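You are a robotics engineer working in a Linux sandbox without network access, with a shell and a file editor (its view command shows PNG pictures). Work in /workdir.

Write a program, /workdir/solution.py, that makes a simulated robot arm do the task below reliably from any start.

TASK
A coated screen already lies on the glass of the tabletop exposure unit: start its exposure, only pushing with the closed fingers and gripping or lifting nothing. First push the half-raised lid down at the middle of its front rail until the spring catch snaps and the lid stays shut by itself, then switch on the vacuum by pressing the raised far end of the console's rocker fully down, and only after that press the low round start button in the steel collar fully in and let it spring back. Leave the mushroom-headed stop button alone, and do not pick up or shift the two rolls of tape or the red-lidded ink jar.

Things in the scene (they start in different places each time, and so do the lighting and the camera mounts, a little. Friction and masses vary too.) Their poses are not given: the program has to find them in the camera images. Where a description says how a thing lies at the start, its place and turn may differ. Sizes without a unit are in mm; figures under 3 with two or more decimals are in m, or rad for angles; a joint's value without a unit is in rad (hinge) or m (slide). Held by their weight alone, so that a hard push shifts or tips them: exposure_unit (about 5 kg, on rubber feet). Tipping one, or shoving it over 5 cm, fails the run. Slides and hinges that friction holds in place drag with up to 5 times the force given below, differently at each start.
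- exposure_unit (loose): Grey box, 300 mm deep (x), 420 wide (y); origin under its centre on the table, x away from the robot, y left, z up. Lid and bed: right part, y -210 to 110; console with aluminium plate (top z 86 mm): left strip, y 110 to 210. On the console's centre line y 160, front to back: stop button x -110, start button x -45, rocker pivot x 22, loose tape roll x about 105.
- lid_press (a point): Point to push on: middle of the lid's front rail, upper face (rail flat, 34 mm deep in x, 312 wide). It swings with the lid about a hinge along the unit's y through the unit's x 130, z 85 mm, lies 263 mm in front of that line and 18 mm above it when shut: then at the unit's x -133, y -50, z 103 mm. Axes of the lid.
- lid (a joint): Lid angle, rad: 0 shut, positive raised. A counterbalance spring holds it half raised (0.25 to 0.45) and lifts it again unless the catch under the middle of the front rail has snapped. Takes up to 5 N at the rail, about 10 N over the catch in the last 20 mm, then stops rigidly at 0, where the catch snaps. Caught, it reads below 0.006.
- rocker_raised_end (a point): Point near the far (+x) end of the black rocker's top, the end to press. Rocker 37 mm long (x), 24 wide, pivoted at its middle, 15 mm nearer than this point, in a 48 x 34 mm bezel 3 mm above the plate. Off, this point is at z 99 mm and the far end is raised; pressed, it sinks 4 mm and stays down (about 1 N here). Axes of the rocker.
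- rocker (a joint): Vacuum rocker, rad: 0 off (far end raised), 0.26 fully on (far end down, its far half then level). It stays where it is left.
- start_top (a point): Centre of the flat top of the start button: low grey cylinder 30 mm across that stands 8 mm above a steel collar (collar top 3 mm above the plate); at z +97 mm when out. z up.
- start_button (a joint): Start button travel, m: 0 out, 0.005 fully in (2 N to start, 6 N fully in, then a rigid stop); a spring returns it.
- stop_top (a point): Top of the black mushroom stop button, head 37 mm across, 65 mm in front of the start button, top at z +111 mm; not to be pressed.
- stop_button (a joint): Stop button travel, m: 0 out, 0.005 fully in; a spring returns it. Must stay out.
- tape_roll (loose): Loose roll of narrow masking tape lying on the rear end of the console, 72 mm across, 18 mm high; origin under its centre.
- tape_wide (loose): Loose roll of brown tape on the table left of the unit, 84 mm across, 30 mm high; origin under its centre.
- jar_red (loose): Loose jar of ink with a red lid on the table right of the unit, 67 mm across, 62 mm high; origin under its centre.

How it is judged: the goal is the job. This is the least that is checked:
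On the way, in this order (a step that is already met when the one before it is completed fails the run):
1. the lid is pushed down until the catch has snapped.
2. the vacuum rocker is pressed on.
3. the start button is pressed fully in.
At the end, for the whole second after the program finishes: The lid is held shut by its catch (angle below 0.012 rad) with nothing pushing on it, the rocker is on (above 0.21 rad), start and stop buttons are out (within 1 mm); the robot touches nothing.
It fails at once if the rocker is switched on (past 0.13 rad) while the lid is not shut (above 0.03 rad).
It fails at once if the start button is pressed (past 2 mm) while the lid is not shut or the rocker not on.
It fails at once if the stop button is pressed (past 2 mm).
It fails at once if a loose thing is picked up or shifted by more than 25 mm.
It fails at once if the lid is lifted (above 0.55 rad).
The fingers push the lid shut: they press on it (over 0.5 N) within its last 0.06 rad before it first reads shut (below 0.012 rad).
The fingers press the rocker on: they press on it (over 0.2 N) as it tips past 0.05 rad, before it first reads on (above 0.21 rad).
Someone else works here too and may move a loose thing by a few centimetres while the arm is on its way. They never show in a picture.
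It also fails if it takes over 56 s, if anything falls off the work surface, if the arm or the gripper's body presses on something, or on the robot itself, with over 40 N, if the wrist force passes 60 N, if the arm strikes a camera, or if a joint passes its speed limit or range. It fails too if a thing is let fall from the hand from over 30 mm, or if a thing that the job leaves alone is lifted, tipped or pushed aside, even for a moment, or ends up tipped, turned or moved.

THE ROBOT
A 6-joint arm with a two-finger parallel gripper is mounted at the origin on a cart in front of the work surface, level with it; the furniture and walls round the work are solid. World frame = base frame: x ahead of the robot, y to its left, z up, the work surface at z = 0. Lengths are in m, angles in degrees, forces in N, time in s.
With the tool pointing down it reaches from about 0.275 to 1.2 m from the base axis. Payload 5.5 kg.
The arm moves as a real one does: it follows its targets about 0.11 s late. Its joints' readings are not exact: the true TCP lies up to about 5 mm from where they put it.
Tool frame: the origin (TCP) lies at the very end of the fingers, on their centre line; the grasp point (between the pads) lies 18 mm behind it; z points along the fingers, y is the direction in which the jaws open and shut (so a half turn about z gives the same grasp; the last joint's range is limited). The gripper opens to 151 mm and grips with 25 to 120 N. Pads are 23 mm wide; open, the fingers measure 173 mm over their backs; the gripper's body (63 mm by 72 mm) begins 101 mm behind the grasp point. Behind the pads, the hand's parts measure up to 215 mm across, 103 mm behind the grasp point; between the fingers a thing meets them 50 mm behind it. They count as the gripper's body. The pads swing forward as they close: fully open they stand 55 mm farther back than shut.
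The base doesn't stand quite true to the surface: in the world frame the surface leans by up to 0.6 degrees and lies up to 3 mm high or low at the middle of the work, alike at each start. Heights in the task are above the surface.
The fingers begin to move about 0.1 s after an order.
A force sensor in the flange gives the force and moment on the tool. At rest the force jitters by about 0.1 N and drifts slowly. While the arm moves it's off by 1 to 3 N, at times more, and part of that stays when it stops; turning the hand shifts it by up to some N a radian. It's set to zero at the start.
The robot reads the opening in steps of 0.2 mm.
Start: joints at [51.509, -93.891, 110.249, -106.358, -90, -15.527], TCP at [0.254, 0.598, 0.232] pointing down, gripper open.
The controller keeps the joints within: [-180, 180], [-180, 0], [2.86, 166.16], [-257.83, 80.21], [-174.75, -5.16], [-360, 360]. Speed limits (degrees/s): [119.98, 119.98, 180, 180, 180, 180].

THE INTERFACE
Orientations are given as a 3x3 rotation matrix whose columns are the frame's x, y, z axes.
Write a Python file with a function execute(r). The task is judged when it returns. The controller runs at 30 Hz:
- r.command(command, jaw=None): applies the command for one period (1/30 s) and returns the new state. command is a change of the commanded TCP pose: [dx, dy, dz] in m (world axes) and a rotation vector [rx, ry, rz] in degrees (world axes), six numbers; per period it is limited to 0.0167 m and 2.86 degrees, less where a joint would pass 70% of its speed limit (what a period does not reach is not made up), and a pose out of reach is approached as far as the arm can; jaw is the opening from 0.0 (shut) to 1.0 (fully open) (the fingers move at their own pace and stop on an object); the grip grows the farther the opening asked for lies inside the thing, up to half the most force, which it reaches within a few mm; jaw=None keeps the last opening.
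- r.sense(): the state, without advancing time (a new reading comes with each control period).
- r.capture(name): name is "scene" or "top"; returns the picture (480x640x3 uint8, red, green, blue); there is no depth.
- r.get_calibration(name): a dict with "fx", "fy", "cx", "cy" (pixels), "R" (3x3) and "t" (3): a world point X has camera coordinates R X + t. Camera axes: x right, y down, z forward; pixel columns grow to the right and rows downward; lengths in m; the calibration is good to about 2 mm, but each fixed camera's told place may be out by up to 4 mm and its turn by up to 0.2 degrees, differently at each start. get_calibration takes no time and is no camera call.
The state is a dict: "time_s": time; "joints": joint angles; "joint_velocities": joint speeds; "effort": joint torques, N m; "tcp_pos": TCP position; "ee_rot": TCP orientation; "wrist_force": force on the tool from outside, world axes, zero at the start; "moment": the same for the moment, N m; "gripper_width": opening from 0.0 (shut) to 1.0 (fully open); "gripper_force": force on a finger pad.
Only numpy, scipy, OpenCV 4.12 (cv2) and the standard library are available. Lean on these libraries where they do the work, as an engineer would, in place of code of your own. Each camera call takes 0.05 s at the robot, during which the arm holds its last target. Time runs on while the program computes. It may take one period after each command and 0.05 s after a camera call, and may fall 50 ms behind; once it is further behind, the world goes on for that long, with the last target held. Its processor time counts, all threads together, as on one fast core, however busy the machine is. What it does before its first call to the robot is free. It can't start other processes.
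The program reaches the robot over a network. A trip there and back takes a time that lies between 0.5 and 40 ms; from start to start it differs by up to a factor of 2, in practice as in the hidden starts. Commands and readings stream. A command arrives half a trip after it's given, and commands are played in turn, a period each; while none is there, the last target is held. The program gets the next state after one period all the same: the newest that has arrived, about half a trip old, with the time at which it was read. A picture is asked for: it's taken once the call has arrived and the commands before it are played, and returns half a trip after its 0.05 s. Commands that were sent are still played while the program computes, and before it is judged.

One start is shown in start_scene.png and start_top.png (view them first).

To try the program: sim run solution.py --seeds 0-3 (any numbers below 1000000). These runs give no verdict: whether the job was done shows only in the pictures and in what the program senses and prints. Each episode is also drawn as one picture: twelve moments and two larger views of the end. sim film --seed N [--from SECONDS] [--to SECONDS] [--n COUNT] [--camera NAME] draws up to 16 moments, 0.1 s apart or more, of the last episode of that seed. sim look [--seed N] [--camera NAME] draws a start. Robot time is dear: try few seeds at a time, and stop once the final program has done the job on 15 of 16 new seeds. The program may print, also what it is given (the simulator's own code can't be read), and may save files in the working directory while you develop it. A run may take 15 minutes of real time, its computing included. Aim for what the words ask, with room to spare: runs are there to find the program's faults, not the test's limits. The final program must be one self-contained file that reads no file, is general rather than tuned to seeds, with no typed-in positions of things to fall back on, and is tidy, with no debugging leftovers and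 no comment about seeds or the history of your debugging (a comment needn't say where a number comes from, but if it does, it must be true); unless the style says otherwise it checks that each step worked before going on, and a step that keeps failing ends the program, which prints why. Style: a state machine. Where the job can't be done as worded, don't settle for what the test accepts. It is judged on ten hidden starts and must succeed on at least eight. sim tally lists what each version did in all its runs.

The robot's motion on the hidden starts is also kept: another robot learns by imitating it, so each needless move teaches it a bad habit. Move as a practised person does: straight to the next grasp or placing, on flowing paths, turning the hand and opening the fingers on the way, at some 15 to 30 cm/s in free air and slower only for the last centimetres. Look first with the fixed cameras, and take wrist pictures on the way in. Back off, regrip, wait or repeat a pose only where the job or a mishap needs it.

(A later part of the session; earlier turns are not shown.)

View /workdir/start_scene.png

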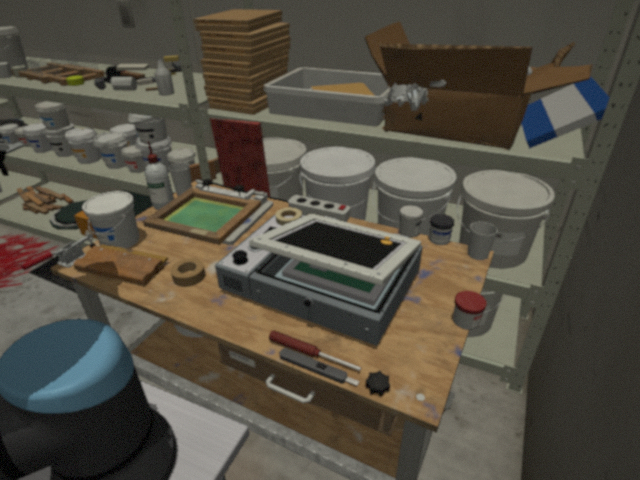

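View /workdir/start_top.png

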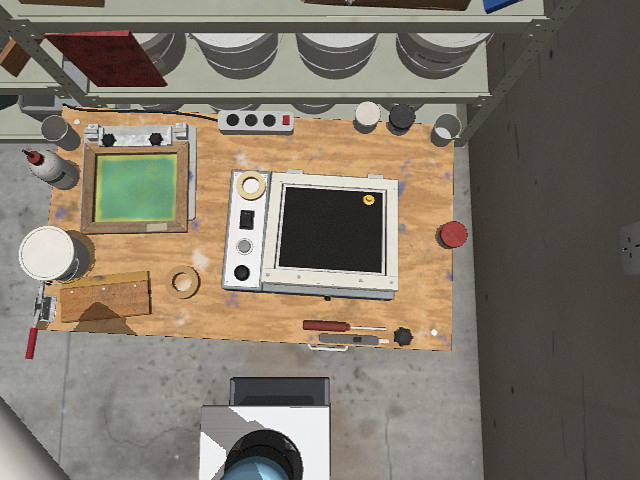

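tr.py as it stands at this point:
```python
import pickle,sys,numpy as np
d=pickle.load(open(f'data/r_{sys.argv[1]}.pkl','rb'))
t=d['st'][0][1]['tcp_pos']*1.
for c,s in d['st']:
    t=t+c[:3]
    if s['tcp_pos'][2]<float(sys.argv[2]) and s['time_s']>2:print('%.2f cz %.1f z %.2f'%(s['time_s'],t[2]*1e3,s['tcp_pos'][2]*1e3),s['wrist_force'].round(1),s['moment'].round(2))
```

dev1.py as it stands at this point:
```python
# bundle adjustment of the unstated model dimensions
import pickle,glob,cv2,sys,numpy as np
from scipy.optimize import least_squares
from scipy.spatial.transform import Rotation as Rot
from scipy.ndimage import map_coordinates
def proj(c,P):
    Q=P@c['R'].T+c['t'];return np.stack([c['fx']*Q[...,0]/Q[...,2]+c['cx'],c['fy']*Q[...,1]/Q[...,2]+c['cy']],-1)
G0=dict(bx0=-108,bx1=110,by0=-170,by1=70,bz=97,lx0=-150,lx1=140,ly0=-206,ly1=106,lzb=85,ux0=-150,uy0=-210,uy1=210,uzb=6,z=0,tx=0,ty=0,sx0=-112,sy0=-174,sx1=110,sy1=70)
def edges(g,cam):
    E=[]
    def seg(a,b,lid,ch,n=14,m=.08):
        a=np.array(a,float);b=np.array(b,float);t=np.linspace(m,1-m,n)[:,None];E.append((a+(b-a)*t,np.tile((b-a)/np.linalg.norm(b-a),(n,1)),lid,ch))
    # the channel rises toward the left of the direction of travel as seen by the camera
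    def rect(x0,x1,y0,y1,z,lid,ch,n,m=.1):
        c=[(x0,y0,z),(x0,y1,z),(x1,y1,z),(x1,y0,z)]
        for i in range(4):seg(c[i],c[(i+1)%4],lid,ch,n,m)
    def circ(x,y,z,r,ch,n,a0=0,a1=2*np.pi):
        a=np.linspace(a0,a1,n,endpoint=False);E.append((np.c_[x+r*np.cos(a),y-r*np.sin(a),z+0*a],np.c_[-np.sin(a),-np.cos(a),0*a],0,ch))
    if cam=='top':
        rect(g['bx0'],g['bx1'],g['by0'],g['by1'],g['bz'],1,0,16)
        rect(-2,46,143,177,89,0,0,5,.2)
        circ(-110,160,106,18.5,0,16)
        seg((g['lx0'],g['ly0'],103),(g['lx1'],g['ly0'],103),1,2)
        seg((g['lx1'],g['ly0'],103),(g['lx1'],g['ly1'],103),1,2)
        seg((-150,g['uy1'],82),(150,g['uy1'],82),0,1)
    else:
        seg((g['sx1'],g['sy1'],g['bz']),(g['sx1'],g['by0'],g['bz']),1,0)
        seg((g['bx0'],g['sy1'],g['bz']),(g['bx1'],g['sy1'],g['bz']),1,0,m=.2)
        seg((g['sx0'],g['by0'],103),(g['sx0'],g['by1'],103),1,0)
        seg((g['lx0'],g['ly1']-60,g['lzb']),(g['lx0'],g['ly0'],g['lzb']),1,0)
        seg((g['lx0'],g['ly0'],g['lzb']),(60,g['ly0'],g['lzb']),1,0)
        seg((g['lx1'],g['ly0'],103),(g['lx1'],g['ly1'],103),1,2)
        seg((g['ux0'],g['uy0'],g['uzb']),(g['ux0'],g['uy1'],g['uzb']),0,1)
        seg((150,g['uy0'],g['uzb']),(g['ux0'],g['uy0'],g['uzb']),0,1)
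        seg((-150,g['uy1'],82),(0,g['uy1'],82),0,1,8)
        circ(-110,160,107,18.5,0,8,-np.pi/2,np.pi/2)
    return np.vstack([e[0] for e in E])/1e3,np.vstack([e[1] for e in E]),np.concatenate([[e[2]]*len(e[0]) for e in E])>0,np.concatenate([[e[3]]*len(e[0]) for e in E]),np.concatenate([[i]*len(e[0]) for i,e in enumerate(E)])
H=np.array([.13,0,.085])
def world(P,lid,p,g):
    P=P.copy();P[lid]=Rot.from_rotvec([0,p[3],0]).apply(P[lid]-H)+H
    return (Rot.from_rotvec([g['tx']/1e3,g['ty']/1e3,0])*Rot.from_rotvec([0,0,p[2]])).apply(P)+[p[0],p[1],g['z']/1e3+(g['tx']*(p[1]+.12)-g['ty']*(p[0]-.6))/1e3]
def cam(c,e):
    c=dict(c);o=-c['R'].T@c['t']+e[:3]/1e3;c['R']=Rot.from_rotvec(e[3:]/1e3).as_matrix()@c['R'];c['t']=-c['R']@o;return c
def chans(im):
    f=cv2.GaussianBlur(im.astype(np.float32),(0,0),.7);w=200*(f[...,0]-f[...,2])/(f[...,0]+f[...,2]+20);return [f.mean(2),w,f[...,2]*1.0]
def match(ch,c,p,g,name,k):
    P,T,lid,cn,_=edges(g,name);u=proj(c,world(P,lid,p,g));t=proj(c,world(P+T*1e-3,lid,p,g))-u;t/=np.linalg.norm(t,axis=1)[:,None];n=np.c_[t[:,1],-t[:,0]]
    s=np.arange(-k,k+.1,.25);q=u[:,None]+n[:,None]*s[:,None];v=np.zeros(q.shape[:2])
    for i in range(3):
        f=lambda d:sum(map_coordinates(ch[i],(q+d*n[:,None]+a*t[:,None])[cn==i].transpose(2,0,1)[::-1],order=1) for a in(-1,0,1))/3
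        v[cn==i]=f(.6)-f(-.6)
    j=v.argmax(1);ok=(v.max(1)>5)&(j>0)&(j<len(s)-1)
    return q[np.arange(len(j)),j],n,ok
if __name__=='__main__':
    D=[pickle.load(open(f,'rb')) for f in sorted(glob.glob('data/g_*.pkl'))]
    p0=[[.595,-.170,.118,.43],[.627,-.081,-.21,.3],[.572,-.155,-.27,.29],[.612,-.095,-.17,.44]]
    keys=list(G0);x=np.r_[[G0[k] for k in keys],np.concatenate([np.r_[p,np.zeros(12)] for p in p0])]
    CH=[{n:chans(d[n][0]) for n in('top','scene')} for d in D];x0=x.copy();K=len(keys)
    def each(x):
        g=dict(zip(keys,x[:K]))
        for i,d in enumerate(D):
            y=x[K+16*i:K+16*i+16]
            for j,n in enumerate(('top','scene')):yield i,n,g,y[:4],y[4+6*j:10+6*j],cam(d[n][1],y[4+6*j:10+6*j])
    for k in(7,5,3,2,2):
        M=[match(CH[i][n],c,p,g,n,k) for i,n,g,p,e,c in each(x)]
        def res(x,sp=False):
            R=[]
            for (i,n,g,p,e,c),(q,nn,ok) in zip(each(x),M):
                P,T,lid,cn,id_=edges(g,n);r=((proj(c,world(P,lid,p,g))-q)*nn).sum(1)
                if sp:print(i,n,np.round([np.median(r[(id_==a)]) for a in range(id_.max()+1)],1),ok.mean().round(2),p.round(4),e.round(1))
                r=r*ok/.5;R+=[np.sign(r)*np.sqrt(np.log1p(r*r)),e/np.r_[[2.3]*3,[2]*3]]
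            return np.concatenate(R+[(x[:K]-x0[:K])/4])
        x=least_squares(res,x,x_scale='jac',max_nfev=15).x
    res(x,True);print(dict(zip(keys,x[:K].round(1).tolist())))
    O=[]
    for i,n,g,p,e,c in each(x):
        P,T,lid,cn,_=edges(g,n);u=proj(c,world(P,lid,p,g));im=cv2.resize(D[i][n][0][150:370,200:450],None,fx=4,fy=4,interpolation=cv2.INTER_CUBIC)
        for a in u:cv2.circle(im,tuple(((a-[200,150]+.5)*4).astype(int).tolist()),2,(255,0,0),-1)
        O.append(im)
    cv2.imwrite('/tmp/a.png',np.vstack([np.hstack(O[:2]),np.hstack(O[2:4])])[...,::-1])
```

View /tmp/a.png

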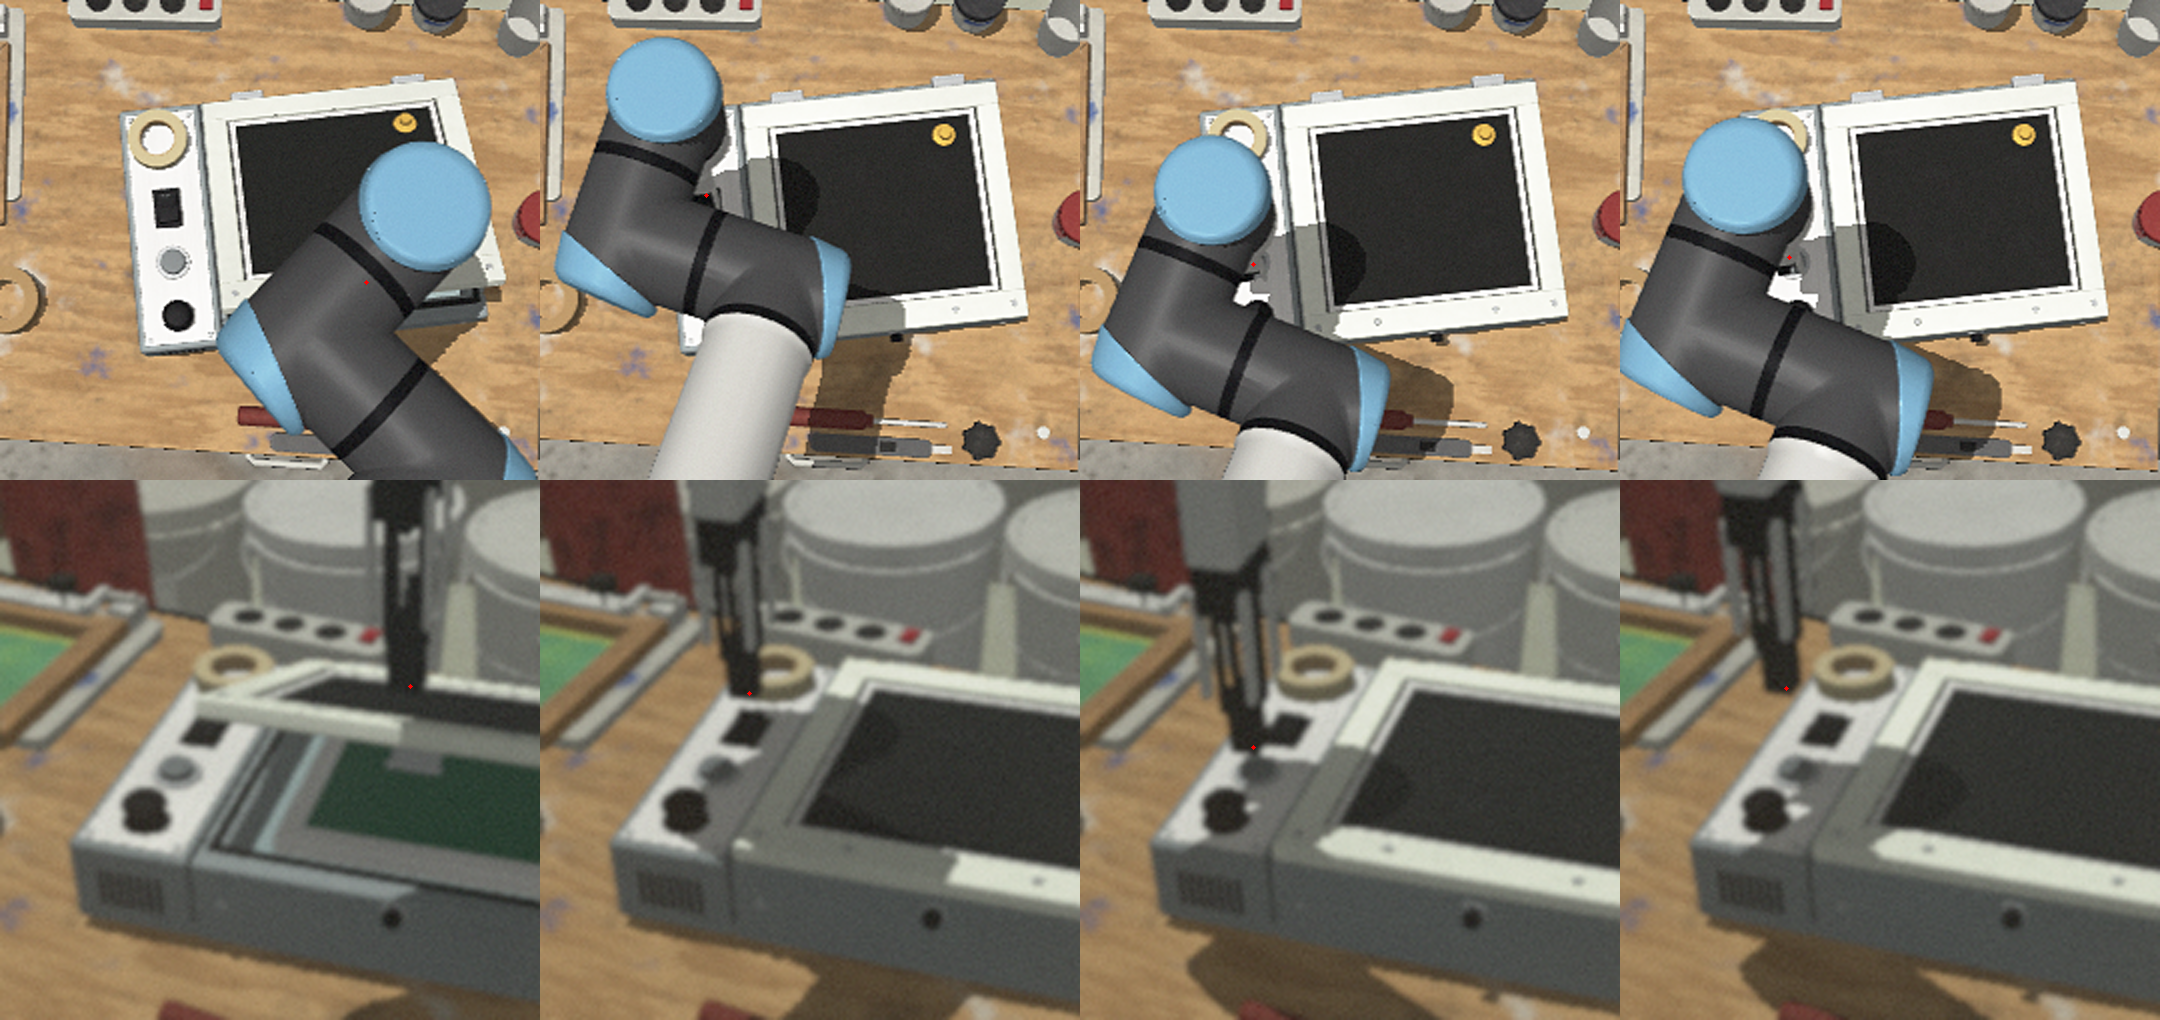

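```bash
cd /workdir; python3 tr.py 47488 .107 | awk '$1>7.7' | cut -c1-70 | head -130
python3 - <<'E'
s=open('dev1.py').read()
s=s.replace("        seg((g['lx0'],g['ly0'],g['lzb']),(60,g['ly0'],g['lzb']),1,0)\n","        seg((g['ux0']+2,g['vy']+0,15),(g['ux0']+2,g['vy'],80),0,1,6)\n")
s=s.replace("G0=dict(","G0=dict(vy=209,slx1=139,").replace("seg((g['lx1'],g['ly0'],103),(g['lx1'],g['ly1'],103),1,2)\n        seg((g['ux0']","seg((g['slx1'],g['ly0'],103),(g['slx1'],g['ly1'],103),1,2)\n        seg((g['ux0']")
s=s.replace("    keys=list(G0)","""    for key,p in(('40705',p0[0]),('47488',p0[1])):
        d=pickle.load(open(f'data/r_{key}.pkl','rb'));D.append({n:(i,d['cal'][n]) for n,i,_,_ in d['im'][-2:]});p0.append(p[:3]+[0])
    keys=list(G0)""")
s=s.replace("[(x[:K]-x0[:K])/4]","[(x[:K]-x0[:K])/4,(x[K:].reshape(-1,16)[4:,3]-.003)/.001,((x[K:].reshape(-1,16)[4:]-x[K:].reshape(-1,16)[:2])*np.r_[1e4,1e4,3e3,0,[10]*12]).ravel()]")
s=s.replace("O[:2]","O[8:10]").replace("O[2:4]","O[10:12]")
open('dev2.py','w').write(s)
E
python3 dev2.py
```

View /tmp/a.png

```text
8.17 cz 104.6 z 106.54 [1.1 0.8 0.2] [-0.02 -0.   -0.  ]
8.20 cz 104.1 z 105.90 [ 1.   1.3 -0.1] [-0.02  0.01  0.  ]
8.23 cz 103.6 z 105.30 [ 0.8  1.3 -0.2] [-0.01  0.01 -0.02]
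8.27 cz 103.2 z 104.76 [ 0.5  0.8 -0. ] [-0.02  0.    0.  ]
8.30 cz 102.9 z 104.26 [0.5 0.9 0.5] [-0.    0.01 -0.01]
8.33 cz 102.5 z 103.81 [0.8 0.6 0.3] [-0.02  0.01 -0.01]
8.37 cz 102.2 z 103.39 [0.5 0.6 0.6] [ 0.   -0.01  0.  ]
8.40 cz 101.9 z 103.01 [1.  0.8 0.4] [-0.01  0.01 -0.01]
8.43 cz 101.7 z 102.70 [0.4 1.1 3.6] [0.   0.11 0.  ]
8.47 cz 101.4 z 102.51 [0.  0.8 4. ] [-0.01  0.27 -0.  ]
8.50 cz 101.1 z 102.29 [0.5 0.8 4.2] [-0.03  0.18 -0.01]
8.53 cz 100.9 z 102.07 [0.3 0.7 4.4] [-0.06  0.05 -0.01]
8.57 cz 100.6 z 101.85 [0.7 0.6 4.4] [-0.07 -0.05 -0.01]
8.60 cz 100.3 z 101.62 [0.9 0.9 4.5] [-0.11 -0.18  0.02]
8.63 cz 100.1 z 101.41 [1.2 0.7 4.9] [-0.13 -0.31 -0.01]
8.67 cz 99.8 z 101.18 [1.4 0.6 4.8] [-0.15 -0.43 -0.  ]
8.70 cz 99.5 z 100.96 [1.9 0.4 4.8] [-0.17 -0.54  0.  ]
8.73 cz 99.3 z 100.73 [2.5 0.3 4.8] [-0.2  -0.65 -0.  ]
8.77 cz 99.0 z 100.50 [2.8 0.3 5. ] [-0.22 -0.77 -0.01]
8.80 cz 98.7 z 100.27 [2.8 0.4 4.9] [-0.23 -0.89 -0.01]
8.83 cz 98.5 z 100.04 [3.1 0.2 5.4] [-0.25 -1.    0.01]
8.87 cz 98.2 z 99.80 [3.2 0.1 5.5] [-0.27 -1.14  0.  ]
8.90 cz 97.9 z 99.57 [3.7 0.1 5.4] [-0.28 -1.27  0.  ]
8.93 cz 97.7 z 99.35 [3.8 0.1 5.2] [-0.31 -1.37  0.02]
8.97 cz 97.4 z 99.11 [ 4.3 -0.1  5.3] [-0.33 -1.5   0.  ]
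9.00 cz 97.1 z 98.88 [ 4.7 -0.1  5.4] [-0.35 -1.62  0.01]
9.03 cz 96.9 z 98.65 [ 5.2 -0.3  5.3] [-0.38 -1.74 -0.01]
9.07 cz 96.6 z 98.42 [ 5.  -0.   5.7] [-0.37 -1.71  0.  ]
9.10 cz 96.3 z 98.19 [ 4.6 -0.2  7.3] [-0.34 -1.54 -0.01]
9.13 cz 96.1 z 98.05 [ 1.6  0.1 13.7] [-0.22 -0.34  0.  ]
9.17 cz 96.1 z 97.96 [-0.5  0.1 17.6] [-0.14  0.51  0.  ]
9.20 cz 96.1 z 97.90 [-2.   0.5 20.8] [-0.06  1.19  0.01]
9.23 cz 96.1 z 97.87 [-2.9  0.6 22.1] [-0.06  1.56 -0.01]
9.27 cz 96.1 z 97.87 [-3.1  0.6 22.3] [-0.06  1.68 -0.  ]
9.30 cz 96.1 z 97.86 [-3.3  0.6 22.4] [-0.07  1.72 -0.  ]
9.33 cz 96.1 z 97.87 [-3.3  0.6 22.3] [-0.08  1.73  0.  ]
9.37 cz 96.8 z 97.87 [-3.2  0.5 22.2] [-0.09  1.72 -0.  ]
9.40 cz 98.4 z 97.92 [-2.5  0.5 19.8] [-0.08  1.4   0.  ]
9.43 cz 100.7 z 98.10 [ 1.3  0.2 10.5] [-0.22 -0.12 -0.01]
9.47 cz 103.7 z 98.47 [ 1.1  0.8 -0.7] [-0.03 -0.04 -0.02]
9.50 cz 107.4 z 99.19 [ 0.9  0.7 -1.9] [-0.03  0.03 -0.01]
9.53 cz 111.4 z 100.85 [ 0.8  0.9 -1.8] [-0.04 -0.07 -0.01]
9.57 cz 115.5 z 103.40 [ 2.   0.8 -0.9] [-0.07 -0.16 -0.02]
9.60 cz 119.4 z 106.62 [ 2.   1.  -0.6] [-0.09 -0.23 -0.01]
10.82 cz 103.9 z 106.35 [0.7 1.4 0.2] [-0.02 -0.01 -0.  ]
10.86 cz 103.3 z 105.56 [0.9 1.2 0.4] [-0.02  0.01  0.  ]
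10.89 cz 102.8 z 104.82 [1. 1. 0.] [-0.02  0.   -0.01]
10.93 cz 102.3 z 104.15 [1.  0.7 0. ] [-0.03  0.   -0.  ]
10.96 cz 101.8 z 103.54 [0.9 1.1 0.5] [-0.01 -0.01 -0.01]
10.99 cz 101.4 z 102.98 [1.2 0.7 0.2] [-0.   -0.01 -0.01]
11.03 cz 101.0 z 102.46 [0.8 0.9 0.2] [-0.01  0.   -0.01]
11.06 cz 100.7 z 101.99 [0.6 1.  0.3] [-0.01  0.01 -0.01]
11.09 cz 100.3 z 101.56 [0.7 0.7 0.2] [-0.01 -0.   -0.  ]
11.12 cz 100.0 z 101.16 [ 1.   0.9 -0.1] [-0.02  0.   -0.01]
11.16 cz 99.8 z 100.80 [ 1.   0.7 -0.2] [-0.01 -0.01 -0.  ]
11.19 cz 99.5 z 100.47 [0.7 1.  2. ] [ 0.03  0.03 -0.  ]
11.22 cz 99.2 z 100.22 [-0.2  0.8  2.4] [ 0.04  0.39 -0.  ]
11.26 cz 99.0 z 99.95 [-0.1  0.9  2.6] [ 0.05  0.42 -0.02]
11.29 cz 98.7 z 99.69 [-0.2  0.7  2.7] [0.04 0.47 0.  ]
11.32 cz 98.4 z 99.43 [-0.3  1.   2.8] [ 0.06  0.51 -0.  ]
11.36 cz 98.2 z 99.17 [-0.3  1.   3.1] [ 0.06  0.56 -0.02]
11.39 cz 97.9 z 98.91 [-0.2  0.9  3.1] [ 0.09  0.59 -0.  ]
11.43 cz 97.6 z 98.65 [-0.4  1.   3.2] [ 0.09  0.63 -0.01]
11.46 cz 97.4 z 98.40 [-0.7  0.9  3.7] [ 0.1   0.65 -0.01]
11.49 cz 97.1 z 98.14 [-0.7  0.8  3.7] [ 0.11  0.7  -0.01]
11.53 cz 96.8 z 97.88 [-0.8  0.8  3.8] [ 0.11  0.73 -0.01]
11.56 cz 96.6 z 97.63 [-1.   1.   4.2] [ 0.11  0.78 -0.01]
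11.59 cz 96.3 z 97.36 [-1.3  1.   4.3] [ 0.12  0.8  -0.01]
11.62 cz 96.0 z 97.10 [-1.3  0.9  4.3] [ 0.14  0.83 -0.01]
11.66 cz 95.8 z 96.85 [-1.3  0.8  4.7] [ 0.14  0.89 -0.  ]
11.69 cz 95.5 z 96.59 [-1.6  1.   4.5] [ 0.15  0.9  -0.01]
11.72 cz 95.2 z 96.33 [-1.6  0.9  5. ] [ 0.15  0.95 -0.  ]
11.76 cz 95.0 z 96.07 [-1.4  1.2  5. ] [ 0.16  0.99 -0.  ]
11.79 cz 94.7 z 95.81 [-1.7  1.2  5.1] [ 0.17  1.03 -0.  ]
11.82 cz 94.4 z 95.56 [-1.8  1.1  5.4] [0.18 1.06 0.  ]
11.86 cz 94.2 z 95.31 [-3.1  1.2 10.4] [ 0.23  1.46 -0.01]
11.89 cz 94.2 z 95.20 [-5.6  1.6 14.6] [ 0.35  2.61 -0.03]
11.93 cz 94.2 z 95.11 [-7.5  1.7 18.2] [ 0.41  3.37 -0.03]
11.96 cz 94.2 z 95.07 [-8.6  1.7 19.8] [ 0.43  3.83 -0.02]
11.99 cz 94.2 z 95.05 [-8.9  1.5 20.3] [ 0.45  4.   -0.03]
12.03 cz 94.2 z 95.06 [-9.2  1.6 20.2] [ 0.43  4.07 -0.03]
12.06 cz 94.2 z 95.06 [-9.3  1.8 20.4] [ 0.43  4.07 -0.03]
12.09 cz 94.9 z 95.05 [-9.2  1.6 20.2] [ 0.43  4.08 -0.04]
12.12 cz 96.5 z 95.11 [-8.2  1.5 18.2] [ 0.41  3.75 -0.02]
12.16 cz 98.8 z 95.32 [-4.8  1.4  9.6] [ 0.28  2.41 -0.03]
12.19 cz 101.9 z 95.84 [-0.9  1.3  3.9] [ 0.13  0.59 -0.  ]
12.22 cz 105.8 z 97.11 [-0.1  1.4  3.7] [ 0.08  0.26 -0.  ]
12.26 cz 110.5 z 99.14 [0.9 1.5 1.5] [ 0.02 -0.04 -0.01]
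12.29 cz 115.9 z 101.91 [ 1.4  0.6 -1. ] [-0.03 -0.05 -0.  ]
12.32 cz 122.2 z 105.39 [ 1.4  0.3 -2.1] [-0.01  0.03 -0.02]
0 top [ 0.   0.1  0.   0.  -0.  -0.   0.   0.5 -0.   0.  -0.1  0. ] 1.0 [ 0.5901 -0.1713  0.1073  0.4237] [-2.  -0.2 -0.3  2.  -0.8 -1. ]
0 scene [ 0.3 -0.   0.   0.  -0.1  0.5 -0.  -0.1  0.   0.1] 0.98 [ 0.5901 -0.1713  0.1073  0.4237] [ 2.   0.2 -1.4 -0.1 -0.3  1.6]
1 top [ 0.  -0.   0.   0.   0.  -0.2 -0.   0.2 -0.2  0.  -0.   0.1] 1.0 [ 0.6292 -0.0823 -0.2306  0.2865] [ 0.7 -0.6  0.4 -1.1 -0.5 -0.2]
1 scene [ 0.  -0.  -0.  -0.   0.1 -0.   0.1 -0.  -1.3  0.2] 0.94 [ 0.6292 -0.0823 -0.2306  0.2865] [-0.7  0.6  0.7 -0.2  0.8  0. ]
2 top [ 0.   0.  -0.  -0.   0.  -0.2 -0.3  0.2 -0.   0.1  0.   0. ] 1.0 [ 0.5686 -0.1519 -0.2757  0.3125] [-0.8  1.8 -0.6  0.3  1.7 -0.8]
2 scene [ 0.  -0.  -0.3 -0.1  0.4  0.2 -0.   0.  -0.3  0.5] 0.97 [ 0.5686 -0.1519 -0.2757  0.3125] [ 0.8 -1.8  0.6  0.9  0.4 -1.3]
3 top [-0.  -0.   0.  -0.   0.  -0.  -0.3  0.2 -0.1 -0.1 -0.  -0. ] 1.0 [ 0.6057 -0.0914 -0.1794  0.4414] [-1.6  1.6 -0.8  1.7  0.4 -0.1]
3 scene [-0.   0.   0.   0.   0.2  0.3 -0.1  0.1 -0.5  0.2] 0.92 [ 0.6057 -0.0914 -0.1794  0.4414] [ 1.6 -1.6  1.7 -0.3 -0.6 -1.1]
4 top [-0.2  0.1 -0.1  0.  -1.8  2.   1.  -2.   0.   0.   0.2  0. ] 0.73 [ 0.5901 -0.1713  0.1073  0.0033] [-2.  -0.2 -0.3  2.  -0.8 -1. ]
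4 scene [ 0.  -0.   0.2  0.   0.  -0.3 -0.  -0.1 -0.1  0.3] 0.99 [ 0.5901 -0.1713  0.1073  0.0033] [ 2.   0.2 -1.4 -0.1 -0.2  1.6]
5 top [-0.2 -0.   0.   0.  -0.  -0.   0.   0.3  1.1  0.   0.2  1.1] 0.76 [ 0.6292 -0.0823 -0.2306  0.003 ] [ 0.7 -0.6  0.4 -1.1 -0.5 -0.2]
5 scene [ 0.  -0.   0.  -2.2 -0.4 -0.3 -0.  -0.  -0.  -0. ] 0.84 [ 0.6292 -0.0823 -0.2306  0.003 ] [-0.7  0.6  0.7 -0.2  0.8  0. ]
{'vy': 205.6, 'slx1': 140.9, 'bx0': -107.0, 'bx1': 103.7, 'by0': -167.6, 'by1': 69.3, 'bz': 96.8, 'lx0': -143.7, 'lx1': 139.2, 'ly0': -204.5, 'ly1': 106.0, 'lzb': 87.9, 'ux0': -148.1, 'uy0': -210.5, 'uy1': 210.4, 'uzb': 14.0, 'z': 1.0, 'tx': 5.5, 'ty': -5.7, 'sx0': -109.6, 'sy0': -174.0, 'sx1': 102.5, 'sy1': 67.2}
```

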